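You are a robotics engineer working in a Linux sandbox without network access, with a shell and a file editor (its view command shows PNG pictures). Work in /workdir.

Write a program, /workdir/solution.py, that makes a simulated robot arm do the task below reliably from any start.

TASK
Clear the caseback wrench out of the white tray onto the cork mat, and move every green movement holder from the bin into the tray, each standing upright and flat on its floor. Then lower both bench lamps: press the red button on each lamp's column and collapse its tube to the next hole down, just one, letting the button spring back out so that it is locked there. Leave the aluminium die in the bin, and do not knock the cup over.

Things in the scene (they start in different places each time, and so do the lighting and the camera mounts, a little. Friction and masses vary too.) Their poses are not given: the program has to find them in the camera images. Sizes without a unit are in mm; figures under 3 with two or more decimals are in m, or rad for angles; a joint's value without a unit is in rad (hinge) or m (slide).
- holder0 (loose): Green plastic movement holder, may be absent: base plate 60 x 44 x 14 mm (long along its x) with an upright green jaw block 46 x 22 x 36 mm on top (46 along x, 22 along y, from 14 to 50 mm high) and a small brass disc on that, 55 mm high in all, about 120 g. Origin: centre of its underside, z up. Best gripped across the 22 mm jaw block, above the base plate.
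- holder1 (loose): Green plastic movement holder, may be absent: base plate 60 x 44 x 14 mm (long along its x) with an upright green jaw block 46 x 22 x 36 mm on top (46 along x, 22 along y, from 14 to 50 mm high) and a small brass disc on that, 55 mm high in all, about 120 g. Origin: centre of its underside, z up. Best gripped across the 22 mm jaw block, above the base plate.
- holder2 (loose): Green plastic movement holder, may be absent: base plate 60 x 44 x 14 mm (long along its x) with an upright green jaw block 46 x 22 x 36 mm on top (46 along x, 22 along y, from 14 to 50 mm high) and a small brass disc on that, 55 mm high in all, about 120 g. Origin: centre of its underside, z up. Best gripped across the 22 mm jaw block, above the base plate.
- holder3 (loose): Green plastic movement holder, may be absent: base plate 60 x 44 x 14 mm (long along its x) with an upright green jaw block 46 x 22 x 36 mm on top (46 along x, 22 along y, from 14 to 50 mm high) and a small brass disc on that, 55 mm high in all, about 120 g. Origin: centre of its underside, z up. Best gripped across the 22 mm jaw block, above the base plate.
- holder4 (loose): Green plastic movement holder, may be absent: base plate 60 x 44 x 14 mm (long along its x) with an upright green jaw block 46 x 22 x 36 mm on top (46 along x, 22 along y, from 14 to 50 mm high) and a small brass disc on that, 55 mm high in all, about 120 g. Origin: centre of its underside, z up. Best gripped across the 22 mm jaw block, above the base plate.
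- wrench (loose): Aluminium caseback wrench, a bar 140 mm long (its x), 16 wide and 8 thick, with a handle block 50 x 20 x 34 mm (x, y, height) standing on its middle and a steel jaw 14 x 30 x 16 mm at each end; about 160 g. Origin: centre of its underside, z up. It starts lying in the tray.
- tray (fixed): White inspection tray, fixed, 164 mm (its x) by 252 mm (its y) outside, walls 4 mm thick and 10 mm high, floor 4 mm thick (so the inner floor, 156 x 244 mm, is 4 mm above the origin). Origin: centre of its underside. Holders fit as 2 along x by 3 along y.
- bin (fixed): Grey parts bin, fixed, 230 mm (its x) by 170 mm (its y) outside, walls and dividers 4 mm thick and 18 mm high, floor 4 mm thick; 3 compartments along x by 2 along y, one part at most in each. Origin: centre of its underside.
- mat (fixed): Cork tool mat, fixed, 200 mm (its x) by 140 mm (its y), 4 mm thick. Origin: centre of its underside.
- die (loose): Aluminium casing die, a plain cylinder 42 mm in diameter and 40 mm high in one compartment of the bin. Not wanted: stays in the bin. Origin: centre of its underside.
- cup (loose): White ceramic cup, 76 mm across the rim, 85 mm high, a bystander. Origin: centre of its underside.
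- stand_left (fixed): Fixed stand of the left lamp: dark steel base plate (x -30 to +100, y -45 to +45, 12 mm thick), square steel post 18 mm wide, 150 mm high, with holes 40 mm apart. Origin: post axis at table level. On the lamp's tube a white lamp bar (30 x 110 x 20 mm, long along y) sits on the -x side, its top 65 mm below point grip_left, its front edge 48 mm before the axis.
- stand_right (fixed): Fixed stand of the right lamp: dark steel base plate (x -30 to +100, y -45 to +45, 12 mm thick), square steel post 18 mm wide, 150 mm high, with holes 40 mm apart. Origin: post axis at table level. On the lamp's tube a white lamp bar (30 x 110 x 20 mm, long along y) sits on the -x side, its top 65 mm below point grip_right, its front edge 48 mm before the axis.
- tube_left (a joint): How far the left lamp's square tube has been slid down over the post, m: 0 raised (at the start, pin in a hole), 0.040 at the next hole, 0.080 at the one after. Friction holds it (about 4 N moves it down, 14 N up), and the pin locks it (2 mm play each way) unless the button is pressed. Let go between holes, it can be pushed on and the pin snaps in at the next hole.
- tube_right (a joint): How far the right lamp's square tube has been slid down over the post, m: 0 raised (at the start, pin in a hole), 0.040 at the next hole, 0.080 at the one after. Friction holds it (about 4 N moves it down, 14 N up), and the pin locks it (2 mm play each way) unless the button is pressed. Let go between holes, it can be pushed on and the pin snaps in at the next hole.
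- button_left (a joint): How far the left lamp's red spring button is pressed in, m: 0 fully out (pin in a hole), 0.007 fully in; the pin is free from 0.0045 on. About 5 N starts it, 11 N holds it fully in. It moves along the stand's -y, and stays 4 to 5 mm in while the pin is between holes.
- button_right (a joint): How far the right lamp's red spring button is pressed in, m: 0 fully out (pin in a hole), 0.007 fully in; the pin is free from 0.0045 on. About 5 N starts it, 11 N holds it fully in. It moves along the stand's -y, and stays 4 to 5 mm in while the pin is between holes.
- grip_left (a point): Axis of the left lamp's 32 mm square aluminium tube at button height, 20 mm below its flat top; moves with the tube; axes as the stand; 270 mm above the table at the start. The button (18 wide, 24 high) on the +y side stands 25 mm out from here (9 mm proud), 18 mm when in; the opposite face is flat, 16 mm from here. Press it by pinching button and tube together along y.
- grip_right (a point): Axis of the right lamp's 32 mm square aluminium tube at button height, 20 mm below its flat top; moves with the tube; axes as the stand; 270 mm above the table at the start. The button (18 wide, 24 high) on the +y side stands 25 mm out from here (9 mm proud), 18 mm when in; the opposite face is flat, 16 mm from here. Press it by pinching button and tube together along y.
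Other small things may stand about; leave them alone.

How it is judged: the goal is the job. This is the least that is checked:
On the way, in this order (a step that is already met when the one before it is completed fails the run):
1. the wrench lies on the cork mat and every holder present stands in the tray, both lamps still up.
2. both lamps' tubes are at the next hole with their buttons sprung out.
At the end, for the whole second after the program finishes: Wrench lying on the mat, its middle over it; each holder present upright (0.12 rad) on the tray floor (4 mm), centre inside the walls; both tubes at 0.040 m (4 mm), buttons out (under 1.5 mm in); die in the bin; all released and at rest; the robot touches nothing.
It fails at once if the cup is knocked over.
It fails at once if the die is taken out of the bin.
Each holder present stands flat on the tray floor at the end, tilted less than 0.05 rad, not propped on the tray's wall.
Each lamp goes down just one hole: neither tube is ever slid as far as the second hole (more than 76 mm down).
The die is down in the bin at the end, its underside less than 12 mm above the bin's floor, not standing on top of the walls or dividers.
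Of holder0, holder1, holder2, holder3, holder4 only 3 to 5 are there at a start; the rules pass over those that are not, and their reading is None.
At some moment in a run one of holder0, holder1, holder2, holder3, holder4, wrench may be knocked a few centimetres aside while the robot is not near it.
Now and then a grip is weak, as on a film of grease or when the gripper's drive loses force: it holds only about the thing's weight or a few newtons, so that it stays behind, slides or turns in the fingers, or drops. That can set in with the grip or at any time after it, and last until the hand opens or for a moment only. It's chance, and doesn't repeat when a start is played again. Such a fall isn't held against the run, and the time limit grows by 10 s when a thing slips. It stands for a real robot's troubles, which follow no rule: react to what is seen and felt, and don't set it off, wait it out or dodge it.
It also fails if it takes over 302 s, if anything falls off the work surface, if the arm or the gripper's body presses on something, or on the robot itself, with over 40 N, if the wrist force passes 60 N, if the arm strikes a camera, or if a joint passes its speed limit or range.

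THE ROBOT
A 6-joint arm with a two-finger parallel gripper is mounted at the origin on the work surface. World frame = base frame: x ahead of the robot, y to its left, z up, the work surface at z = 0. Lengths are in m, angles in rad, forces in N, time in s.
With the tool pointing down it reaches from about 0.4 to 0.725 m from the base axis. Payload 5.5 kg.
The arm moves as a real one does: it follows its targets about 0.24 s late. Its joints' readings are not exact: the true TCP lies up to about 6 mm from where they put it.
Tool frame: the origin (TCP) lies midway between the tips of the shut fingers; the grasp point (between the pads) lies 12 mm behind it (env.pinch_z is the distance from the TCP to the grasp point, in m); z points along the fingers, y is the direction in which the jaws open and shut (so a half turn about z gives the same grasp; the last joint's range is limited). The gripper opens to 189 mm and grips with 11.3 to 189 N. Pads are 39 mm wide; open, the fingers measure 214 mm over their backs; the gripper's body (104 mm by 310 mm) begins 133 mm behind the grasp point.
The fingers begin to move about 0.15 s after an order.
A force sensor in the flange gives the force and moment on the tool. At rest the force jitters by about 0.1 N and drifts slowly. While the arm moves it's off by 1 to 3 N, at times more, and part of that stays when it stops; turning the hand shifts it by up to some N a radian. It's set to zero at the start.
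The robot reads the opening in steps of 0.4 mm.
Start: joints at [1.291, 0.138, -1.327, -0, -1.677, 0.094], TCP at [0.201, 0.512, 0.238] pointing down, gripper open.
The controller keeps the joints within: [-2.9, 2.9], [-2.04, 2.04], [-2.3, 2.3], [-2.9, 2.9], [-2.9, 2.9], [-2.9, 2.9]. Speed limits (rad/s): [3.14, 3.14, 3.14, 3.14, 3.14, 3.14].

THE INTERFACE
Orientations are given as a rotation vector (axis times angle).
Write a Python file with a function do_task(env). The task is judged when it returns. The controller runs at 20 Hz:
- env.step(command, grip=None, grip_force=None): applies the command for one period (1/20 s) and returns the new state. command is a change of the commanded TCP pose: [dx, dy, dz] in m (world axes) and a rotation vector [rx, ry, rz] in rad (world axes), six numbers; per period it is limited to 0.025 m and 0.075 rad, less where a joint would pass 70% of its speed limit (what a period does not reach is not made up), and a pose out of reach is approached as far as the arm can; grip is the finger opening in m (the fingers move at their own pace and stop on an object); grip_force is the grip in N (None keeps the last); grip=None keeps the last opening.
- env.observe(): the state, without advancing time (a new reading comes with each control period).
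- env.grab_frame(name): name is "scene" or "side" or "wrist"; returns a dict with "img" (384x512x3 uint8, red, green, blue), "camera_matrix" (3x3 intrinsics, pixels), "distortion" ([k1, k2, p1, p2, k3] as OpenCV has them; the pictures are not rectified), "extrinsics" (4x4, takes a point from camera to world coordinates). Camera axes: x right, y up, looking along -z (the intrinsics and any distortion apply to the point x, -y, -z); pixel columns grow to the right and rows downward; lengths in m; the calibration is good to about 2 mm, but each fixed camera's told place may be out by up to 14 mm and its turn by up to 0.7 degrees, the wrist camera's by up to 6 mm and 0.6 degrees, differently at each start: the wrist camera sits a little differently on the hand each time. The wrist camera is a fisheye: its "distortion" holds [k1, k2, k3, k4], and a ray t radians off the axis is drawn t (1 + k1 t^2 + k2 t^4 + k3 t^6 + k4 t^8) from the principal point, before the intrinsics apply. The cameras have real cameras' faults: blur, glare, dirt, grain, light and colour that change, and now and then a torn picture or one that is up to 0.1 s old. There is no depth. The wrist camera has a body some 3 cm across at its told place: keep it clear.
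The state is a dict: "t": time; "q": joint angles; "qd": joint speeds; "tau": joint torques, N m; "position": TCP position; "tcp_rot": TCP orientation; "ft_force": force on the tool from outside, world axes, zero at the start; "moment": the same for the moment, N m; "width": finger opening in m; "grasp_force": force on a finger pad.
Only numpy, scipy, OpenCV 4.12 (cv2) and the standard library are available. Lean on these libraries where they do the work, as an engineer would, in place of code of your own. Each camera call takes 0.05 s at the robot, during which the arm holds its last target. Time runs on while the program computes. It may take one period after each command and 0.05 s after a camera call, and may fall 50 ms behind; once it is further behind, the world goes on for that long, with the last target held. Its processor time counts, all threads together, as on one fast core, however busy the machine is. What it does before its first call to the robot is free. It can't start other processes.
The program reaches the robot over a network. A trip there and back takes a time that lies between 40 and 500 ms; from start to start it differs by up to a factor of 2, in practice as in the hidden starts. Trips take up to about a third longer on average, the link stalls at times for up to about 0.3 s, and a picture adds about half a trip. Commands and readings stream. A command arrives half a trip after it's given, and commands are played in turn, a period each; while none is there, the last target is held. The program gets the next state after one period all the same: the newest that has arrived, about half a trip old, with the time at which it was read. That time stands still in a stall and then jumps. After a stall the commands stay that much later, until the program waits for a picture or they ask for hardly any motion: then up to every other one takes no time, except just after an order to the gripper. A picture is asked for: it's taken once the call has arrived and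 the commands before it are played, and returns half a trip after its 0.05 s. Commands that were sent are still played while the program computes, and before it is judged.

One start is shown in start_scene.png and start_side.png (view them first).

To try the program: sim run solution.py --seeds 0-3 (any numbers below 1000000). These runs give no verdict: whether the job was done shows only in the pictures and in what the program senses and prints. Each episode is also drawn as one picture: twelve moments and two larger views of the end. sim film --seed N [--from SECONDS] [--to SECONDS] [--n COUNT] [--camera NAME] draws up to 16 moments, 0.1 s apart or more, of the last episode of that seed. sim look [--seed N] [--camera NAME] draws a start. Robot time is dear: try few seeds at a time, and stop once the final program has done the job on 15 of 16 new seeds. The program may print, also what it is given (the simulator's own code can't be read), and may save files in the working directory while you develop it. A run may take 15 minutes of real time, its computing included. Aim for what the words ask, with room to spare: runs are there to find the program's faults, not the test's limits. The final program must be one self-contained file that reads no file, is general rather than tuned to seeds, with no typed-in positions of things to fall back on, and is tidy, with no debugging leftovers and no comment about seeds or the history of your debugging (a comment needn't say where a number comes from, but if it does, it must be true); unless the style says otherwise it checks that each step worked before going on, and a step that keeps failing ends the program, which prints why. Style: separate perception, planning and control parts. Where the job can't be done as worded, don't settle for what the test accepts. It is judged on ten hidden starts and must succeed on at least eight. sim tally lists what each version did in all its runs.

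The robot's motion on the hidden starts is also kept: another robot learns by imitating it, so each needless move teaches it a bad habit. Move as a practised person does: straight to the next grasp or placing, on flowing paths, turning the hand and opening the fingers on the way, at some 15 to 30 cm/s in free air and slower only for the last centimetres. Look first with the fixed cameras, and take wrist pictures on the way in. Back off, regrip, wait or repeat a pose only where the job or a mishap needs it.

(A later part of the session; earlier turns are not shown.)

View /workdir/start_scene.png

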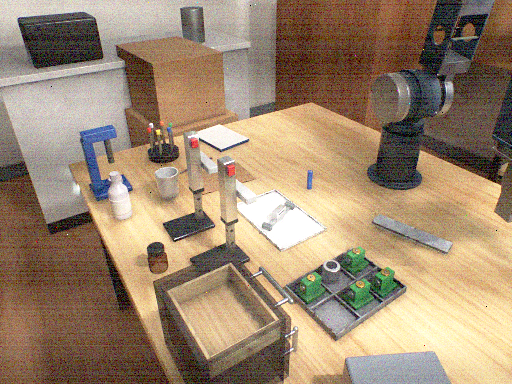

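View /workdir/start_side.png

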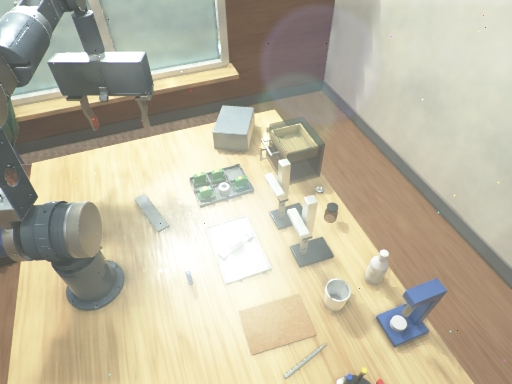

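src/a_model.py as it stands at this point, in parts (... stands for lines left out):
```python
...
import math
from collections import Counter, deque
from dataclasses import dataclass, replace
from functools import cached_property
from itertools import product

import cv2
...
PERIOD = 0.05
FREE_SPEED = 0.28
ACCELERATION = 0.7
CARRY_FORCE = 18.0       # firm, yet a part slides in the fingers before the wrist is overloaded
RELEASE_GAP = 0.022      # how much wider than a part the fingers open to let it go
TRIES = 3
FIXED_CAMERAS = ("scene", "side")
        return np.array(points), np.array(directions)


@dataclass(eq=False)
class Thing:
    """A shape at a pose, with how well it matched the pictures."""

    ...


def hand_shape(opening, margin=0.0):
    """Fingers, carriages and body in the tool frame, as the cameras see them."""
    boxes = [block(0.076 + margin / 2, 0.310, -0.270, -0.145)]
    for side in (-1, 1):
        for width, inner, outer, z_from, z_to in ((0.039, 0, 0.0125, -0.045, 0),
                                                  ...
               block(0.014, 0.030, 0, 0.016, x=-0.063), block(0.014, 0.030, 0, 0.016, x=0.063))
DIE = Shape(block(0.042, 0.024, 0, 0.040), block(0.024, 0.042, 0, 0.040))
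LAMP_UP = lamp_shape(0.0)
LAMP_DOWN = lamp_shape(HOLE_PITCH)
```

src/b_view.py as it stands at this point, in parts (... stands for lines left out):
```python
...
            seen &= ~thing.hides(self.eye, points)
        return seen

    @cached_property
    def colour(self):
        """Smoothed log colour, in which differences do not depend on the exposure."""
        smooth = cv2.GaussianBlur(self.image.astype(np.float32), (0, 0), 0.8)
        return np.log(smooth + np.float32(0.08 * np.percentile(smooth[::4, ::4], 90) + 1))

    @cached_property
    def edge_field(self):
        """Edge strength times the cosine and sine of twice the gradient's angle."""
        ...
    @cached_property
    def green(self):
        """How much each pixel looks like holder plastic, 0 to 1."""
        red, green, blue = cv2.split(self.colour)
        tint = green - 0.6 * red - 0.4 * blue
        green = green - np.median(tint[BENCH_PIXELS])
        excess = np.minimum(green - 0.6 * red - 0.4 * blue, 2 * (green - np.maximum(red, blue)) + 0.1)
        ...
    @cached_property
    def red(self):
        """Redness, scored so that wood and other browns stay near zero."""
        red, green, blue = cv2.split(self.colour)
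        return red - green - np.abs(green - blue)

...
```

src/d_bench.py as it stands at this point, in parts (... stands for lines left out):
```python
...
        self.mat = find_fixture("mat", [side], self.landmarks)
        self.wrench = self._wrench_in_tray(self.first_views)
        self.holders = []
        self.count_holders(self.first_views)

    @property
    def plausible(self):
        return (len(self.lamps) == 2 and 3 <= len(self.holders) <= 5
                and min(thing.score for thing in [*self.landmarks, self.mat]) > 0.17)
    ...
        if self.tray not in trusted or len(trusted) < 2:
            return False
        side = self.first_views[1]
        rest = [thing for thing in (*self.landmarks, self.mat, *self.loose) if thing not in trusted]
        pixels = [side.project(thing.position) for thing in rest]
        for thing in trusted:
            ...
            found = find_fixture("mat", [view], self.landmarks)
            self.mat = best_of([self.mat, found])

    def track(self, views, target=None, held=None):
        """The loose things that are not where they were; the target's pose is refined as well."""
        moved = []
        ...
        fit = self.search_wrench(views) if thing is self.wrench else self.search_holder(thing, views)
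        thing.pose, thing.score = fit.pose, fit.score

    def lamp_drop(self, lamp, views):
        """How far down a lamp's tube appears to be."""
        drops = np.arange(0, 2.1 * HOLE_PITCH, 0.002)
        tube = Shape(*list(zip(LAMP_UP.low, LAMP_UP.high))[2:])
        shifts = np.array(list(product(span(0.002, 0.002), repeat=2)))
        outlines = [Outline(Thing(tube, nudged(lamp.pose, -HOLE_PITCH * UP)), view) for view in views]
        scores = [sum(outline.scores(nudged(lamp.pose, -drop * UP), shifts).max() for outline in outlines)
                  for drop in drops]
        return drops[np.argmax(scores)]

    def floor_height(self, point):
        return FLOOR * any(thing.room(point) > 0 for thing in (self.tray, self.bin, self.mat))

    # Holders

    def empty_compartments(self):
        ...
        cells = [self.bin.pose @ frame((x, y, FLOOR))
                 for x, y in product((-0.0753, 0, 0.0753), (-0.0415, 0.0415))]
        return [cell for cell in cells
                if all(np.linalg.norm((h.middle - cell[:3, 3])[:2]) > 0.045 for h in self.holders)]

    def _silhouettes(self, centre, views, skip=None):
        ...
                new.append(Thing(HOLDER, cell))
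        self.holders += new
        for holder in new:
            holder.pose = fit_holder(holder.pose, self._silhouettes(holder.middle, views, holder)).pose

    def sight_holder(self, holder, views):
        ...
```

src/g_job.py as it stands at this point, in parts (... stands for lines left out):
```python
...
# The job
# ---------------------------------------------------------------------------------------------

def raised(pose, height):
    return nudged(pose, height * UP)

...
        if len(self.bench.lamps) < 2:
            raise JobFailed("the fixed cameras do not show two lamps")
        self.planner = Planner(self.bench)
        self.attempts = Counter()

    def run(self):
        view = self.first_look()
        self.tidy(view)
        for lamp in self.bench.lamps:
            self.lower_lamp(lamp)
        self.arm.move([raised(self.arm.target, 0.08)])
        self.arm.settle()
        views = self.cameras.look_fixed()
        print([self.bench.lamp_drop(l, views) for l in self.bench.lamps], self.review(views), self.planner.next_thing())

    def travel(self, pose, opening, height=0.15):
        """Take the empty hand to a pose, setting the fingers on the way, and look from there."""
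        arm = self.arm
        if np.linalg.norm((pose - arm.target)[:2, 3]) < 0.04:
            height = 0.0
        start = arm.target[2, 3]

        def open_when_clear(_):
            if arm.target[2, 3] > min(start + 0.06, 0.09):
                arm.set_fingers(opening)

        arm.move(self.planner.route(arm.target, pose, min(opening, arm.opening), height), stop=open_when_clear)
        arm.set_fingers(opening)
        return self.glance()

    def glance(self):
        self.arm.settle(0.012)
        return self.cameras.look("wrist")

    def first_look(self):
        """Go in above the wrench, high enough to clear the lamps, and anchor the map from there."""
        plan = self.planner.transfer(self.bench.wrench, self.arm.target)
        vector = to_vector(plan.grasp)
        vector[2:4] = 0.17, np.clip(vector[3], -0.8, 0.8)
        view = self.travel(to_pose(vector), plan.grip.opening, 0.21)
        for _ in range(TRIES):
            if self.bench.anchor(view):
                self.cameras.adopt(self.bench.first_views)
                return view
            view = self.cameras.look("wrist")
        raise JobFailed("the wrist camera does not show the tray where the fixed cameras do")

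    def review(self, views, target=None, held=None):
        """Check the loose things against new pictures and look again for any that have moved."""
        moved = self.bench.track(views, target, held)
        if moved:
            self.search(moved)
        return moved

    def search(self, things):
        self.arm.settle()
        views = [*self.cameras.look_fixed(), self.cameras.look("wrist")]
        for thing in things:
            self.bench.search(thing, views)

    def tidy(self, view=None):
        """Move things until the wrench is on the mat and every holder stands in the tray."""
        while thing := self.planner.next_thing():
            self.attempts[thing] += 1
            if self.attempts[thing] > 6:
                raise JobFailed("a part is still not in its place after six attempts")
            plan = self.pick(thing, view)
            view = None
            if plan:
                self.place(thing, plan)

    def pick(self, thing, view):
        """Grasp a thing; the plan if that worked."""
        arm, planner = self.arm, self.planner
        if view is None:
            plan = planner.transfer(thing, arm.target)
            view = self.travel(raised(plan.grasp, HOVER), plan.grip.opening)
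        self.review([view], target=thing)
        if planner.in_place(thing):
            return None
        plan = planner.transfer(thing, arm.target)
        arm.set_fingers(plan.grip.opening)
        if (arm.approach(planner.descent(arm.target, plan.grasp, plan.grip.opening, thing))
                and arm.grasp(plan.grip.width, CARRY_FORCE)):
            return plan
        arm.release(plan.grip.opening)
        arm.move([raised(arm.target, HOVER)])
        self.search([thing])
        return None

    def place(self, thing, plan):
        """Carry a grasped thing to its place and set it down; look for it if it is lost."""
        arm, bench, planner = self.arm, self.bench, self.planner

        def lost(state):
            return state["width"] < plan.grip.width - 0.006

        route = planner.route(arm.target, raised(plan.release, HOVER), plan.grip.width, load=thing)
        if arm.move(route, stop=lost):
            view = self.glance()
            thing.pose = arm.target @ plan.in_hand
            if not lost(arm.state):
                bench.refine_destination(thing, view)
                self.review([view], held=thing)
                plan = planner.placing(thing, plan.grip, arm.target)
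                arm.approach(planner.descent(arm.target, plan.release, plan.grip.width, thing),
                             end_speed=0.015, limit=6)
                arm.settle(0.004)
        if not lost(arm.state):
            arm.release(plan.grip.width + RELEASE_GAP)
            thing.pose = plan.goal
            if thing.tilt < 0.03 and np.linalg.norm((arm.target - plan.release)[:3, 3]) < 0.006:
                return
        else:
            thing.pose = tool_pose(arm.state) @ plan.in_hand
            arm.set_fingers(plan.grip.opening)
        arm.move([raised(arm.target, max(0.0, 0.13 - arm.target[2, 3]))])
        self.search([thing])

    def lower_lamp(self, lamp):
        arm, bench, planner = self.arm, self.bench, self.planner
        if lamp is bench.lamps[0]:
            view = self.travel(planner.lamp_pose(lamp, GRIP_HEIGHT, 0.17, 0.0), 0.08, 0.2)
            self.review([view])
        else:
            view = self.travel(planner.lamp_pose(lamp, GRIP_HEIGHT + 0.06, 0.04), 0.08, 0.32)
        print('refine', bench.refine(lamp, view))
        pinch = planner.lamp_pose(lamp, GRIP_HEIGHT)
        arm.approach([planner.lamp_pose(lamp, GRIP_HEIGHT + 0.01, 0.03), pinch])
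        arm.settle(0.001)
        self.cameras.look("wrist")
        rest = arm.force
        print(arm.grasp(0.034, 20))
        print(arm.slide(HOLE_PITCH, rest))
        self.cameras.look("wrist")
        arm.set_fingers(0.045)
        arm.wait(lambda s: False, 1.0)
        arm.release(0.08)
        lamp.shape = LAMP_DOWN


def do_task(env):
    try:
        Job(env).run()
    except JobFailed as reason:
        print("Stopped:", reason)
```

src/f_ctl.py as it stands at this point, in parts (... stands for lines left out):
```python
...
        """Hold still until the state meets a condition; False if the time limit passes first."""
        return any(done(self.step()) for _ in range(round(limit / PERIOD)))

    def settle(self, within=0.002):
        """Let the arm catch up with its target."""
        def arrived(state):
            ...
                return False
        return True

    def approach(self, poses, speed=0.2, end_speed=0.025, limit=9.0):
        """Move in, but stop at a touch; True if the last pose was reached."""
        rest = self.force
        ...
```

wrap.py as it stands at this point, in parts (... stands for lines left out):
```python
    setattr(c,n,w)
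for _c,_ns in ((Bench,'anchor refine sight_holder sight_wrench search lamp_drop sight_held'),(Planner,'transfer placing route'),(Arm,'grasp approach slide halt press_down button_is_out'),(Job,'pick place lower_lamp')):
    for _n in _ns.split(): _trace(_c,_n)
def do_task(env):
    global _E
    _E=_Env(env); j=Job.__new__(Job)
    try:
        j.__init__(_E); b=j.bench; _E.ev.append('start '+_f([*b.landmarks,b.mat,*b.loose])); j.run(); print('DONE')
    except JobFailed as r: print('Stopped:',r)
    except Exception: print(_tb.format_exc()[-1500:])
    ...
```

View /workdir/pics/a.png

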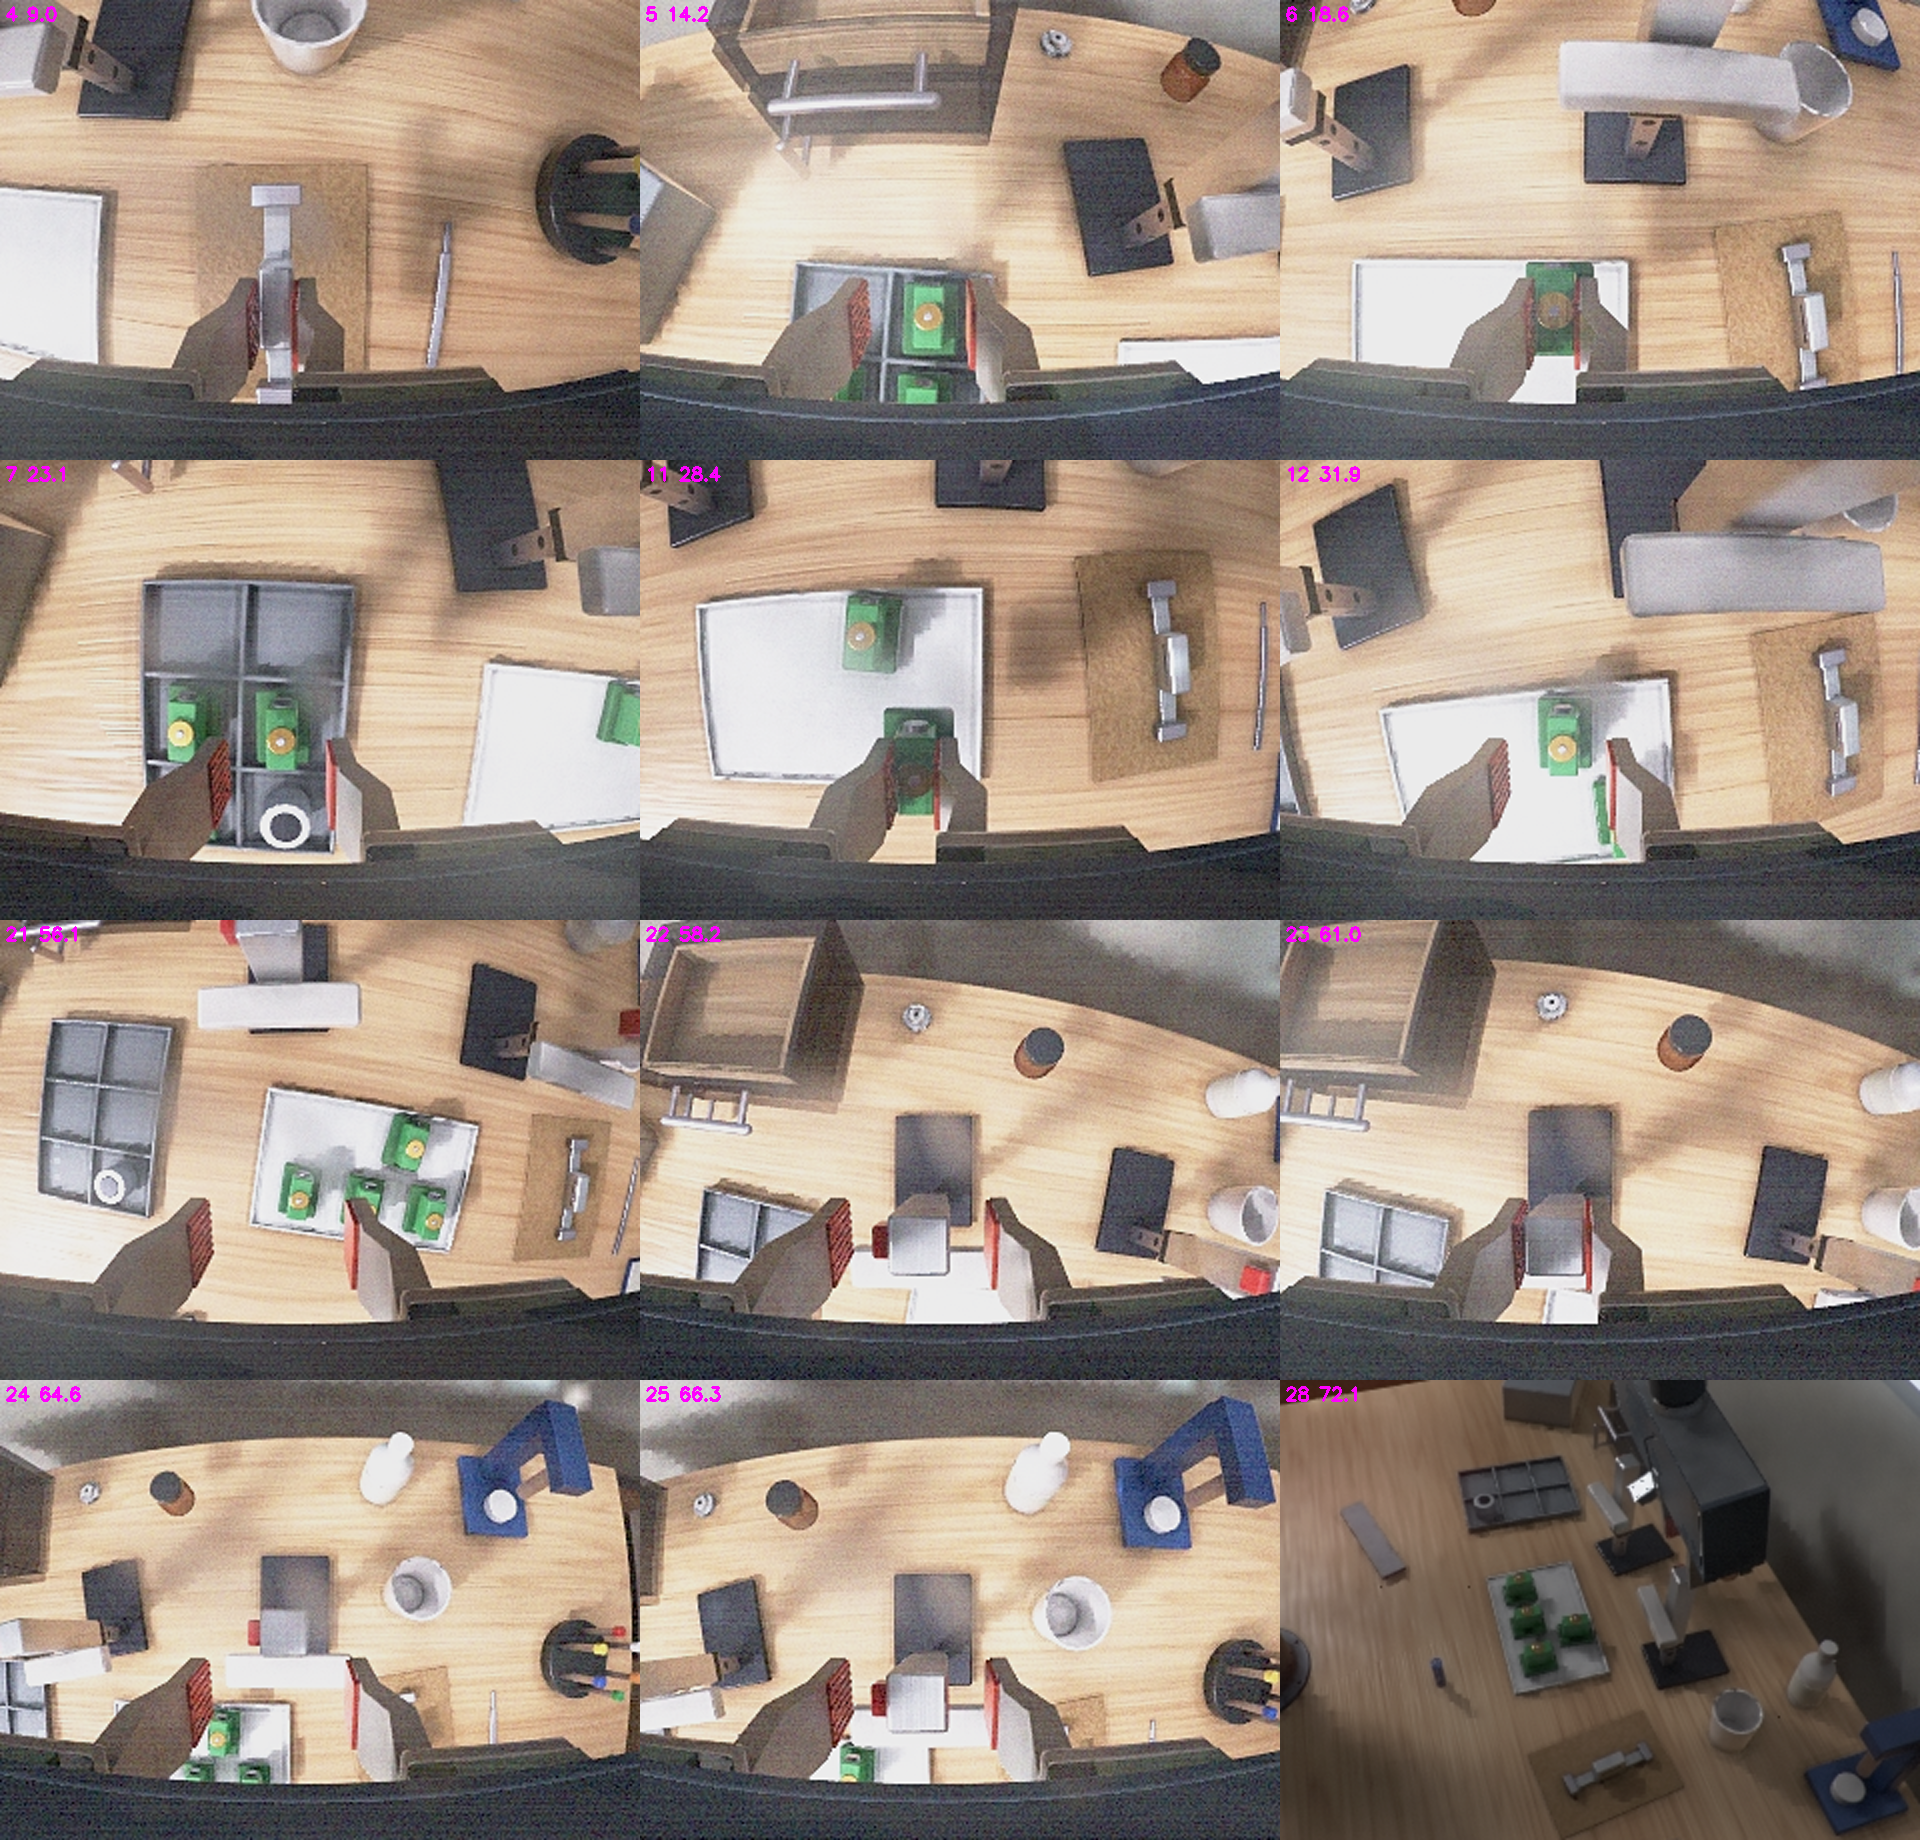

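```bash
cd /workdir; cat > ed.py <<'E'
def rep(f,a,b):
    f='src/'+f; s=open(f).read(); assert a in s,(f,a); open(f,'w').write(s.replace(a,b,1))
def cut(f,a,z,b):
    f='src/'+f; s=open(f).read(); i=s.index(a); j=s.index(z,i) if z else len(s); open(f,'w').write(s[:i]+b+s[j:])
E
python3 - <<'E'
from ed import *
rep('a_model.py',"CARRY_FORCE = 18.0 ","CARRY_FORCE = 15.0 ")
rep('a_model.py',"RELEASE_GAP =","PINCH_FORCE = 20.0       # holds a lamp's button fully in\nRELEASE_GAP =")
rep('a_model.py',"@dataclass(eq=False)\nclass Thing",'''class Cylinder(Shape):
    """An upright cylinder: two crossed boxes for its bulk, and its top rim for edges."""

    def __init__(self, diameter, height):
        long, short = 0.85 * diameter, 0.5 * diameter
        super().__init__(block(long, short, 0, height), block(short, long, 0, height))
        angles = span(np.pi, np.pi / 12)[1:]
        outward = np.c_[np.cos(angles), np.sin(angles), 0 * angles]
        self.edges = outward * diameter / 2 + height * UP, np.cross(UP, outward)


@dataclass(eq=False)
class Thing''')
cut('a_model.py',"DIE = ","LAMP_UP","DIE = Cylinder(0.042, 0.040)\n")
rep('a_model.py',"0.310, -0.270, -0.145)]","0.310, -0.270, -0.145), block(0.07, 0.07, -0.480, -0.270)]")
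rep('a_model.py',"Fingers, carriages and body in","Body, wrist, fingers and finger carriages in")
cut('b_view.py',"        red, green, blue = cv2.split(self.colour)\n        tint","    @cached_property\n    def red",'''        def share(excess, least, most):
            level = cv2.blur(cv2.dilate(cv2.blur(excess, (5, 5)), np.ones((9, 9))), (7, 7))
            return excess / np.clip(level, least, most)

        red, green, blue = cv2.split(self.colour)
        neutral = 0.6 * red + 0.4 * blue
        green = green - np.median((green - neutral)[BENCH_PIXELS])
        ratio = np.minimum(green - neutral, 2 * (green - np.maximum(red, blue)) + 0.1)
        # The ratio finds shaded faces; the difference keeps the outline true against white.
        difference = np.maximum(ratio - 0.03, 0) * np.exp(neutral)
        best = np.maximum(share(ratio, 0.16, 0.6), share(difference, 0.16 * np.exp(neutral), 255))
        return np.clip(2.5 * best - 0.6, 0, 1).astype(np.float32)

''')
rep('d_bench.py',"        self.count_holders(self.first_views)\n",'''        self.count_holders(self.first_views)
        cells = self.empty_compartments() or [self.bin.pose]
        self.die = match_edges([Thing(DIE, cell) for cell in cells], self.first_views, 0.015)
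''')
rep('d_bench.py',"self.mat, *self.loose) if","self.mat, self.die, *self.loose)\n                if")
cut('d_bench.py',"    def track(","    def search(",'''    def track(self, things, views):
        """Follow loose things in new pictures; returns those that have moved, and those hidden."""
        moved, hidden = [], []
        for thing in things:
            wrench = thing is self.wrench
            fit = self.sight_wrench(views) if wrench else self.sight_holder(thing, views)
            if fit is None:
                hidden.append(thing)
            elif (fit.score < (0.14 if wrench else 0.45)
                  or apart(fit.position, thing.position) > (0.018 if wrench else 0.008)):
                moved.append(thing)
            elif any(view.fisheye and apart(view.hand.position, thing.position) < 0.18
                     and view.sees(thing.points).mean() > 0.85 for view in views):
                thing.pose = fit.pose
        return moved, hidden

''')
rep('a_model.py',"def wrap(",'''def apart(first, second):
    """Horizontal distance between two points."""
    return math.hypot(first[0] - second[0], first[1] - second[1])


def raised(pose, height):
    return nudged(pose, height * UP)


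def wrap(''')
cut('d_bench.py',"    def lamp_drop","    def floor_height",'''    def lamp_drop(self, lamp, views):
        """How far a lamp's tube has come down between the first fixed views and these."""
        tube = Shape(*list(zip(LAMP_UP.low, LAMP_UP.high))[2:])
        drops = np.arange(-0.006, 2.1 * HOLE_PITCH, 0.001)
        shifts = np.array(list(product(span(0.004, 0.001), repeat=2)))
        scores = np.zeros(len(drops))
        for before, now in zip(self.first_views, views):
            shift = shifts[Outline(Thing(tube, lamp.pose), before).scores(lamp.pose, shifts).argmax()]
            start = nudged(lamp.pose, (*shift, 0))
            outline = Outline(Thing(tube, raised(start, -HOLE_PITCH)), now)
            scores += [outline.score(raised(start, -drop)) for drop in drops]
        return float(drops[scores.argmax()])

''')
rep('d_bench.py',"np.linalg.norm((h.middle - cell[:3, 3])[:2]) > 0.045 for h in","apart(holder.middle, cell[:3, 3]) > 0.045 for holder in")
rep('d_bench.py',"holder.pose = fit_holder(holder.pose, self._silhouettes(holder.middle, views, holder)).pose","holder.pose = fit_holder(holder.pose, self._silhouettes(holder.middle, views, holder)).pose")
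rep('a_model.py',"LAMP_DOWN = lamp_shape(HOLE_PITCH)\n","")

rep('e_plan.py',"        self.die_places = [np.linalg.inv(bench.bin.pose) @ cell for cell in bench.empty_compartments()]\n","")
rep('e_plan.py',"corners[0]) > 0.006","corners[0]) > 0.0065")
cut('e_plan.py',"    def next_thing","    def spare_room",'''    def to_move(self):
        """What is still to be moved: the wrench, strayed holders, then those in the bin."""
        bench = self.bench
        waiting = sorted((thing for thing in bench.loose if not self.in_place(thing)), key=lambda thing: (
            thing.shape is HOLDER, bench.bin.room(thing.middle) > 0,
            min(apart(thing.position, lamp.position) for lamp in bench.lamps)))
        if waiting and waiting[0].shape is HOLDER and not any(self._free_places(waiting[0])):
            slots = [place for place, cost in self._places() if cost < 0.5]
            waiting.insert(0, max(filter(self.in_place, bench.holders),
                                  key=lambda holder: min(apart(holder.position, slot) for slot in slots)))
        return waiting

    def _places(self):
        """Places in the tray with their costs: the slots, farthest from the bin first, then the rest."""
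        rows = (0.0,) if len(self.bench.holders) <= 3 else (-0.036, 0.036)
        places = [((x, y, 0), x + 2 * y) for x, y in product(rows, span(0.076, 0.076))]
        places += [((x, y, 0), 0.7) for x, y in product((-0.036, 0.036), span(0.084, 0.028))]
        return [(to_world(self.bench.tray.pose, place), cost) for place, cost in places]

    def _free_places(self, holder):
        return ((place, cost) for place, cost in self._places()
                if self._load_room(holder, frame(place + FLOOR * UP, self.bench.tray.yaw)) > 0.005)

    def _obstacles(self, skip):
        bench = self.bench
        return [thing for thing in (*bench.landmarks, *bench.loose, bench.die) if thing is not skip]

''')
rep('e_plan.py',"np.linalg.norm((other.position - load.position)[:2]) < 0.15","apart(other.position, load.position) < (0.11 if other.shape is thing.shape else 0.16)")
cut('e_plan.py',"        rows = (0.0,) if len(bench.holders)","    def transfer(",'''        turns, leans = span(np.pi, np.pi / 2)[1:], [np.zeros(3)]
        if thing.tilt > 0.7:
            # A holder let go with a moderate lean rocks back on to its base.
            axis = np.cross(thing.pose[2, :3], UP)
            turns = span(np.pi, np.pi / 6)[1:]
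            leans = [lean * axis / np.linalg.norm(axis) for lean in (0, 0.25, 0.5)]
        places = list(islice(self._free_places(thing), 6))
        for turn, lean in product(turns, leans):
            attitude = frame(yaw=bench.tray.yaw + turn) @ nudged(np.eye(4), turn=lean)
            pose = resting(HOLDER, attitude, np.zeros(3), FLOOR)
            for place, cost in places:
                yield nudged(pose, place), cost + abs(wrap(turn, np.pi)) / 2 + 3 * np.linalg.norm(lean)

    def _choose(self, thing, grasps, goals, held=False):
        """The cheapest pairing of grasp and goal that leaves room, easing the margins if need be."""
        grasps, goals = list(grasps), list(goals)
        if not grasps or not goals:
            return None
        holds = np.linalg.inv(thing.pose) @ [pose for _, pose, _ in grasps]
        releases = np.array([goal for goal, _ in goals]) @ holds[:, None]
        yaws = np.arctan2(releases[..., 1, 0], releases[..., 0, 0])
        turning = np.abs(yaws - [[heading(pose)] for _, pose, _ in grasps]) + np.abs(yaws)
        costs = (np.add.outer([cost for *_, cost in grasps], [cost for _, cost in goals])
                 + 0.4 * turning + 2 * (1 + releases[..., 2, 2]))
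        usable = (approachable(thing.pose @ holds)[:, None] & (releases[..., 2, 2] < -0.45)
                  & approachable(releases.reshape(-1, 4, 4)).reshape(costs.shape))
        pairs = np.argwhere(usable)[np.argsort(costs[usable])]

        @cache
        def goal_is_free(j):
            return self._load_room(thing, goals[j][0]) > 0.004

        @cache
        def grasp_room(i):
            return 1.0 if held else self.spare_room(grasps[i][1], grasps[i][0].opening, thing)

        @cache
        def release_room(i, j):
            return self.spare_room(releases[i, j], grasps[i][0].width + RELEASE_GAP, thing)

        for least, (i, j) in product((0, -0.004), pairs):
            if grasp_room(i) > least and goal_is_free(j) and release_room(i, j) > least:
                return Transfer(*grasps[i][:2], np.linalg.inv(holds[i]), goals[j][0])
        return None

''')
cut('e_plan.py',"    def transfer(","    def route(",'''    def transfer(self, thing, hand):
        """How to take a thing to its place, starting from the hand's pose; None if there is no way."""
        grasps = [(grip, pose, cost + 0.4 * abs(heading(pose) - heading(hand)) + 0.3 * abs(heading(pose)))
                  for grip, pose, cost in self._grasps(thing)]
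        return self._choose(thing, grasps, self._goals(thing))

    def placing(self, thing, grip, hand):
        """Where to put down a thing that is already in the hand; None if there is no room."""
        return self._choose(thing, [(grip, hand, 0.0)], self._goals(thing), held=True)

''')
cut('e_plan.py',"def to_vector","def to_pose",'''def to_vector(pose):
    """Hand poses as x, y, z, yaw, pitch, roll, the angles being zero when the hand points down."""
    angles = Rotation.from_matrix((pose @ FLIP)[..., :3, :3]).as_euler("ZYX")
    return np.concatenate([pose[..., :3, 3], angles], axis=-1)


''')
cut('e_plan.py',"def reachable","def curve",'''def reachable(vectors):
    """Which hand vectors keep the joints in range, and elbow and wrist away from straight."""
    joints = joint_angles(vectors)
    return (np.abs(joints) < JOINT_RANGE - 0.05).all(1) & (joints[:, [2, 4]] > 0.35).all(1)


def approachable(poses):
    """Which hand poses can be reached from a hover above them."""
    vectors = to_vector(poses)
    return reachable(vectors) & reachable(vectors + (0, 0, HOVER, 0, 0, 0)) & (np.abs(vectors[:, 3]) < 2.4)


''')
rep('e_plan.py',"if reachable(path[1:]) else","if reachable(path[1:]).all() else")
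cut('e_plan.py',"    def descent","    @staticmethod","")
rep('e_plan.py',"frame(0.02 * UP)","frame(0.016 * UP)")
rep('e_plan.py',"nudged(level @ frame(pitch=lean) @ frame(PINCH * UP), rise * UP)","nudged(level, rise * UP, lean * closing)\n                pose[:3, 3] += PINCH * pose[:3, 2]")
rep('a_model.py',"import cached_property","import cache, cached_property")
rep('a_model.py',"import product","import islice, product")

cut('f_ctl.py',"    def settle","    def halt",'''    def lag(self, state):
        return np.linalg.norm(state["position"] - self.target[:3, 3])

    def settle(self, within=0.002):
        """Let the arm catch up with its target."""
        if self.lag(self.state) > within:
            self.wait(lambda state: self.lag(state) < within, 1.5)

''')
cut('f_ctl.py',"    def approach",None,'''    def approach(self, poses, within, speed=0.2, limit=9.0):
        """Move in until so close to the last pose, but stop at a touch; True if there was none."""
        rest = self.force

        def touched(state):
            return np.linalg.norm(state["ft_force"] - rest) > limit

        if self.move(poses, speed, 0.02, touched):
            self.wait(lambda state: self.lag(state) < within or touched(state), 1.5)
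        if touched(self.state):
            self.halt()
            return False
        return True

    def grasp(self, squeeze):
        """Close the fingers; returns the width at which they stop."""
        self.set_fingers(0.0, squeeze)
        start = self.state
        history = deque([start], maxlen=4)

        def stopped(state):
            if state["t"] > history[-1]["t"] + 0.02:
                history.append(state)
            if state["grasp_force"] > 0.9 * squeeze:
                return True
            return state["width"] < start["width"] - 0.003 and history[0]["width"] - state["width"] < 0.0005

        self.wait(stopped, 2.0)
        return self.state["width"]

    def weak(self, state):
        return state["grasp_force"] < 0.6 * self.squeeze

    def release(self, opening):
        """Open the fingers, and wait until they have let go."""
        held = self.state["width"]
        self.set_fingers(opening)
        self.wait(lambda state: state["width"] > min(held + 0.001, opening - 0.002), 1.5)

    def slide(self, drop):
        """Lower a pinched tube by a measured distance; False if it jams or the pinch fails."""
        self.step()
        start, rest = self.state["position"], self.force
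        top = nudged(self.target, start - self.target[:3, 3])

        def failing(state):
            return self.weak(state) or abs(state["ft_force"][2] - rest[2]) > 30

        if not self.move([top, raised(top, -drop)], 0.05, 0.02, failing):
            self.halt()
            return False
        self.settle(0.004)
        # Friction leaves the arm a little short of its target, so lean in until it is there.
        extra = 0.0
        for _ in range(round(2.0 / PERIOD)):
            short = self.state["position"][2] - (start[2] - drop)
            if abs(short) < 0.0005 or failing(self.state):
                break
            extra = np.clip(extra + 0.08 * short, -0.003, 0.003)
            self.step(raised(top, -drop - extra))
        return not failing(self.state)

    def button_is_out(self):
        """Ease the pinch to where only a button that has sprung out still presses on its pad."""
        self.set_fingers(0.0435)
        self.wait(lambda state: state["width"] > 0.0428, 1.5)
        return min(self.step()["grasp_force"] for _ in range(2)) > 1.2

    def press_down(self, distance):
        """Push down slowly for up to a distance; True if something solid stopped the hand."""
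        return not self.approach([raised(self.target, -distance)], 0.001, speed=0.008, limit=14.0)


''')
cut('g_job.py',"def raised","class Job","")
cut('g_job.py',"    def run(self)","def do_task",'''    def run(self):
        bench, planner = self.bench, self.planner
        self.tidy(self.first_look())
        while True:
            view = self.travel(planner.lamp_pose(bench.lamps[0], GRIP_HEIGHT, 0.17, 0.0), LAMP_OPENING, 0.2)
            bench.count_holders([view])
            if hidden := self.review(bench.loose, [view]):
                self.review(hidden, [self.cameras.look("side")])
            if not planner.to_move():
                break
            self.tidy()
        while True:
            for lamp in bench.lamps:
                while lamp not in self.locked:
                    self.lower_lamp(lamp, view)
                    view = None
            self.tidy()
            self.inspect()
            if len(self.locked) == len(bench.lamps) and not planner.to_move():
                return

    def attempt(self, thing, what):
        self.attempts[thing] += 1
        if self.attempts[thing] > ATTEMPTS:
            raise JobFailed(f"{what} has failed {ATTEMPTS} times")

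    # Looking

    def travel(self, pose, opening, height=0.15):
        """Take the empty hand to a pose, setting the fingers on the way, and look from there."""
        arm = self.arm
        if apart(pose[:3, 3], arm.target[:3, 3]) < 0.05:
            height = pose[2, 3]

        def open_when_clear(_):
            if arm.target[2, 3] > 0.085:
                arm.set_fingers(opening)

        arm.move(self.planner.route(arm.target, pose, min(opening, arm.opening), height), stop=open_when_clear)
        arm.set_fingers(opening)
        return self.glance()

    def glance(self):
        self.arm.settle(0.018)
        return self.cameras.look("wrist")

    def first_look(self):
        """Go in above the wrench, high enough to clear the lamps, and anchor the map from there."""
        wrench = self.bench.wrench
        plan = self.planner.transfer(wrench, self.arm.target)
        vector = to_vector(plan.grasp) if plan else np.r_[wrench.position, 0, 0, 0]
        vector[2:4] = 0.17, np.clip(vector[3], -0.8, 0.8)
        view = self.travel(to_pose(vector), (plan.grip if plan else GRIPS[WRENCH][0]).opening, 0.21)
        for _ in range(TRIES):
            if self.bench.anchor(view):
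                self.cameras.adopt(self.bench.first_views)
                return view
            view = self.cameras.look("wrist")
        raise JobFailed("the wrist camera does not show the tray where the fixed cameras do")

    def review(self, things, views):
        """Check things against new pictures and search for any that moved; returns the hidden ones."""
        moved, hidden = self.bench.track(things, views)
        if moved:
            self.search(moved)
        return hidden

    def search(self, things):
        views = [*self.cameras.look_fixed(), self.cameras.look("wrist")]
        for thing in things:
            self.bench.search(thing, views)

    def back_off(self):
        """Lift the open hand clear of whatever it was working on."""
        height = self.arm.target[2, 3]
        rise = (GRIP_HEIGHT + 0.04 if height > 0.2 else 0.13) - height
        if rise > 0.005:
            self.arm.move([raised(self.arm.target, rise)])
        self.arm.settle(0.01)

    def inspect(self):
        """Step back and check the lamps and all loose things with the fixed cameras."""
        self.back_off()
        views = self.cameras.look_fixed()
        for lamp in self.bench.lamps:
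            self.note_drop(lamp, self.bench.lamp_drop(lamp, views))
            if abs(self.drops[lamp] - HOLE_PITCH) > 0.012:
                self.locked.discard(lamp)
        self.review(self.bench.loose, views)

    # The wrench and the holders

    def tidy(self, view=None):
        """Move things until the wrench is on the mat and every holder stands in the tray."""
        while things := self.planner.to_move():
            plans = ((thing, self.planner.transfer(thing, self.arm.target)) for thing in things)
            thing, plan = next((pair for pair in plans if pair[1]), (things[0], None))
            name = "the wrench" if thing.shape is WRENCH else "a holder"
            self.attempt(thing, f"moving {name}" if plan else f"finding a safe way to move {name}")
            if plan is None:
                self.back_off()
                self.search([thing])
                continue
            view = view or self.travel(raised(plan.grasp, HOVER), plan.grip.opening)
            self.review([thing] if thing.shape is WRENCH else self.bench.holders, [view])
            view = None
            plan = thing in self.planner.to_move() and self.planner.transfer(thing, self.arm.target)
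            if plan and self.pick(thing, plan):
                self.place(thing, plan)

    def descend(self, pose, opening, within, feel, load=None):
        """Come down from a hover, feeling the way for the last stretch; True if nothing was touched."""
        arm = self.arm
        path = self.planner.route(arm.target, raised(pose, feel), opening, arm.target[2, 3] - 0.012, load)
        if feel:
            return arm.approach(path, 0.01) and arm.approach([pose], 0.003, speed=0.015, limit=6.0)
        return arm.approach(path, within)

    def pick(self, thing, plan):
        """Grasp a thing from the hover above it; True if it is in the hand."""
        arm = self.arm
        arm.set_fingers(plan.grip.opening)
        feel = 0.03 if thing.tilt > 0.03 else 0.0
        if self.descend(plan.grasp, plan.grip.opening, 0.03, feel):
            if -0.004 < arm.grasp(CARRY_FORCE) - plan.grip.width < 0.017:
                return True
            arm.release(plan.grip.opening)
        self.back_off()
        self.search([thing])
        return False

    def place(self, thing, plan):
        """Carry a grasped thing to its place and set it down; look for it if it gets lost."""
        arm, bench, planner = self.arm, self.bench, self.planner
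        grip, put_back = plan.grip, replace(plan, goal=thing.pose)
        unsure = thing.tilt > 0.03

        def lost(state):
            nonlocal unsure
            unsure = unsure or arm.weak(state)
            return state["width"] < grip.width - 0.006

        def troubled(state):
            return lost(state) or (arm.weak(state) and apart(arm.target[:3, 3], put_back.grasp[:3, 3]) < 0.01)

        carried = arm.move(planner.route(arm.target, raised(plan.release, HOVER), grip.width, load=thing),
                           stop=troubled)
        if carried:
            view = self.glance()
            thing.pose = view.hand.pose @ plan.in_hand
            if not lost(arm.state):
                bench.refine_destination(thing, view)
                self.review([other for other in bench.holders
                             if other is not thing and apart(other.position, thing.position) < 0.2], [view])
                thing.pose = arm.target @ plan.in_hand
                plan = planner.placing(thing, grip, arm.target) or put_back
                carried = self.descend(plan.release, grip.width, 0.008, 0.025 * unsure, thing)
        elif not lost(arm.state):
            # The grip gave way as the lift began: put the thing back before it can fall.
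            plan = put_back
            arm.halt()
            arm.approach([plan.release], 0.008)
        dropped = lost(arm.state)
        thing.pose = tool_pose(arm.state) @ plan.in_hand if dropped else plan.goal
        arm.release(grip.opening if dropped else arm.state["width"] + RELEASE_GAP)
        if dropped or (plan is not put_back and (unsure or not carried)):
            self.back_off()
            self.search([thing])

    # The lamps

    def note_drop(self, lamp, drop):
        self.drops[lamp], lamp.shape = drop, lamp_shape(drop)

    def lower_lamp(self, lamp, view):
        """One try at bringing a lamp's tube to the next hole and locking it there."""
        self.attempt(lamp, "locking a lamp at its next hole")
        if view is None:
            view = self.travel(self.planner.lamp_pose(lamp, GRIP_HEIGHT + 0.055, 0.04), LAMP_OPENING, 0.32)
        for _ in range(TRIES):
            if self.bench.refine(lamp, view):
                break
            view = self.cameras.look("wrist")
        just_short = -0.002 < HOLE_PITCH - self.drops[lamp] < 0.008
        if self.push_home(lamp) if just_short else self.pinch_and_slide(lamp):
            self.note_drop(lamp, HOLE_PITCH)
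            self.locked.add(lamp)
        else:
            self.inspect()

    def pinch_and_slide(self, lamp):
        """Press the button, slide the tube to the hole and let go; True if the button sprang out."""
        arm, height = self.arm, GRIP_HEIGHT - self.drops[lamp]
        path = [self.planner.lamp_pose(lamp, height + 0.01, 0.03), self.planner.lamp_pose(lamp, height)]
        if not arm.approach(path, 0.006):
            return False
        locked = (0.030 < arm.grasp(PINCH_FORCE) < 0.043 and not arm.weak(arm.state)
                  and arm.slide(HOLE_PITCH - self.drops[lamp]) and arm.button_is_out())
        arm.release(LAMP_OPENING)
        return locked

    def push_home(self, lamp):
        """Push on a tube that is just short of the hole; True if its pin snapped in and stopped it."""
        arm, top = self.arm, GRIP_HEIGHT + TUBE_TOP - self.drops[lamp]
        above = self.planner.lamp_pose(lamp, top + 0.028, -0.008)
        arm.set_fingers(0.0)
        arm.approach([raised(above, 0.03), above], 0.002)
        stopped = arm.press_down(HOLE_PITCH - self.drops[lamp] + 0.022)
        arm.move([above])
        arm.set_fingers(LAMP_OPENING)
        return stopped


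''')
rep('g_job.py',"        self.attempts = Counter()\n","        self.attempts = Counter()\n        self.drops = dict.fromkeys(self.bench.lamps, 0.0)\n        self.locked = set()\n")
rep('a_model.py',"TRIES = 3\n","LAMP_OPENING = 0.080\nTRIES = 3                # pictures taken before a view is given up\nATTEMPTS = 6             # tries at one part or lamp before the job is given up\n")
E
sed -i "s/BIN:'B'}/BIN:'B',DIE:'D'}/; s/_f(\[\*b.landmarks,b.mat,\*b.loose\])); j.run/_f([*b.landmarks,b.mat,b.die,*b.loose])); j.run/" wrap.py
time ./go.sh 0-3; for i in 0 1 2 3; do echo == $i; python3 ev.py $i | grep -E "search|halt|slide|button|press|drop|=> False|transfer.*None"; done
```

```text
seed 0: ran (78.57 s, 2.27 s of it while the program computed)
  peaks (forces smoothed over 0.04 s; joint_speed as a share of its limit): {'wrist_N': 32.86, 'joint_speed': 0.22}
  printed:
    DONE
    TAG 10481836 holders 4 picks 8 searches 3 halts 1
seed 1: ran (63.74 s, 1.57 s of it while the program computed)
  peaks (forces smoothed over 0.04 s; joint_speed as a share of its limit): {'wrist_N': 23.47, 'joint_speed': 0.22}
  printed:
    DONE
    TAG 10544380 holders 4 picks 5 searches 1 halts 0
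seed 2: ran (59.24 s, 3.52 s of it while the program computed)
  peaks (forces smoothed over 0.04 s; joint_speed as a share of its limit): {'wrist_N': 28.67, 'joint_speed': 0.21}
  printed:
    DONE
    TAG 10649284 holders 3 picks 4 searches 8 halts 0
seed 3: ran (52.42 s, 1.64 s of it while the program computed)
  peaks (forces smoothed over 0.04 s; joint_speed as a share of its limit): {'wrist_N': 33.68, 'joint_speed': 0.23}
  printed:
    DONE
    TAG 10667553 holders 3 picks 4 searches 1 halts 0
seed 0 drawn, picture: /workdir/pics/film_16_0.png
seed 1 drawn, picture: /workdir/pics/film_16_1.png
seed 2 drawn, picture: /workdir/pics/film_16_2.png
seed 3 drawn, picture: /workdir/pics/film_16_3.png
4 run
== 0
34.31 f12 Bench.search [H(585.8,353.2,35 y0.04 t0.01|0.00) [  ]] => None [H(590.4,356.5,4 y0.07 t0.00|0.64) [  ]] cpu0.38
52.26 f21 Bench.search [H(469.4,-37.2,4 y-0.13 t0.00|0.64) [  ]] => None [H(458.9,-23.4,4 y0.04 t0.00|0.59) [  ]] cpu0.38
55.46 f22 Arm.halt [] => None  cpu0.00
64.54 f29 Bench.search [H(464.7,-36.6,4 y-0.12 t0.00|0.59) [  ]] => None [H(471.8,-34.3,4 y3.00 t0.00|0.63) [  ]] cpu0.36
68.69 f29 Arm.slide [0.0400] => True  cpu0.04
69.23 f29 Arm.button_is_out [] => True  cpu0.01
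74.83 f30 Arm.slide [0.0400] => True  cpu0.04
75.35 f30 Arm.button_is_out [] => True  cpu0.01
77.08 f32 Bench.lamp_drop [L(696.6,20.9,0 y-0.15 t0.00|0.36) [ ]] => 0.0400  cpu0.03
77.08 f32 Bench.lamp_drop [L(691.3,-157.1,0 y-0.04 t0.00|0.45) [ ]] => 0.0390  cpu0.02
== 1
40.72 f14 Bench.search [H(423.7,335.0,4 y0.04 t0.00|0.00) [  ]] => None [H(419.1,344.3,4 y-0.02 t0.00|0.80) [  ]] cpu0.38
52.70 f17 Arm.slide [0.0400] => True  cpu0.03
53.30 f17 Arm.button_is_out [] => True  cpu0.01
59.60 f18 Arm.slide [0.0400] => True  cpu0.04
60.21 f18 Arm.button_is_out [] => True  cpu0.01
62.25 f20 Bench.lamp_drop [L(684.8,63.2,0 y-0.02 t0.00|0.43) [ ]] => 0.0410  cpu0.03
62.25 f20 Bench.lamp_drop [L(672.7,-164.9,0 y-0.12 t0.00|0.58) [ ]] => 0.0430  cpu0.02
== 2
23.04 f10 Bench.search [H(481.9,-117.4,4 y-0.09 t0.00|0.00) [  ]] => None [H(508.8,-127.0,26 y-1.65 t1.72|0.24) [  ]] cpu0.38
27.89 f14 Bench.search [H(508.8,-127.0,26 y-1.65 t1.72|0.24) [  ]] => None [H(483.6,-117.1,4 y3.06 t0.00|0.64) [  ]] cpu0.37
33.21 f18 Bench.search [H(488.9,-42.1,4 y-0.09 t0.00|0.00) [  ]] => None [H(512.7,-52.4,31 y-1.86 t1.74|0.41) [  ]] cpu0.39
33.50 f18 Bench.search [H(483.6,-117.1,4 y3.06 t0.00|0.64) [  ]] => None [H(485.9,-115.4,4 y3.08 t0.00|0.42) [  ]] cpu0.34
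38.67 f22 Bench.search [H(512.7,-52.4,31 y-1.86 t1.74|0.41) [  ]] => None [H(489.9,-42.0,4 y-0.09 t0.00|0.62) [  ]] cpu0.38
42.91 f26 Bench.search [H(489.9,-42.0,4 y-0.09 t0.00|0.62) [  ]] => None [H(489.5,-42.1,4 y2.99 t0.00|0.55) [  ]] cpu0.38
43.17 f26 Bench.search [H(482.5,-119.4,4 y3.08 t0.00|0.42) [  ]] => None [H(484.3,-117.9,4 y3.06 t0.00|0.42) [  ]] cpu0.34
47.54 f26 Arm.slide [0.0400] => True  cpu0.03
48.08 f26 Arm.button_is_out [] => True  cpu0.01
54.02 f27 Arm.slide [0.0400] => True  cpu0.03
54.59 f27 Arm.button_is_out [] => True  cpu0.01
56.52 f29 Bench.lamp_drop [L(686.2,59.1,0 y0.08 t0.00|0.41) [ ]] => 0.0410  cpu0.03
56.52 f29 Bench.lamp_drop [L(693.8,-149.1,0 y-0.15 t0.00|0.59) [ ]] => 0.0420  cpu0.02
57.87 f32 Bench.search [W(493.1,-313.4,4 y-0.08 t0.00|0.26) [  ]] => None [W(476.8,-287.2,4 y-0.08 t0.00|0.23) [  ]] cpu0.61
== 3
37.97 f15 Bench.search [W(514.7,-326.9,4 y0.01 t0.00|0.24) [  ]] => None [W(502.1,-277.3,4 y0.00 t0.00|0.32) [  ]] cpu0.67
42.02 f15 Arm.slide [0.0400] => True  cpu0.03
42.58 f15 Arm.button_is_out [] => True  cpu0.01
48.55 f16 Arm.slide [0.0400] => True  cpu0.03
49.10 f16 Arm.button_is_out [] => True  cpu0.01
50.93 f18 Bench.lamp_drop [L(685.7,53.2,0 y0.23 t0.00|0.40) [ ]] => 0.0420  cpu0.04
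50.93 f18 Bench.lamp_drop [L(676.2,-150.4,0 y-0.09 t0.00|0.55) [ ]] => 0.0410  cpu0.02

real	1m21.973s
user	0m0.055s
sys	0m0.018s
```

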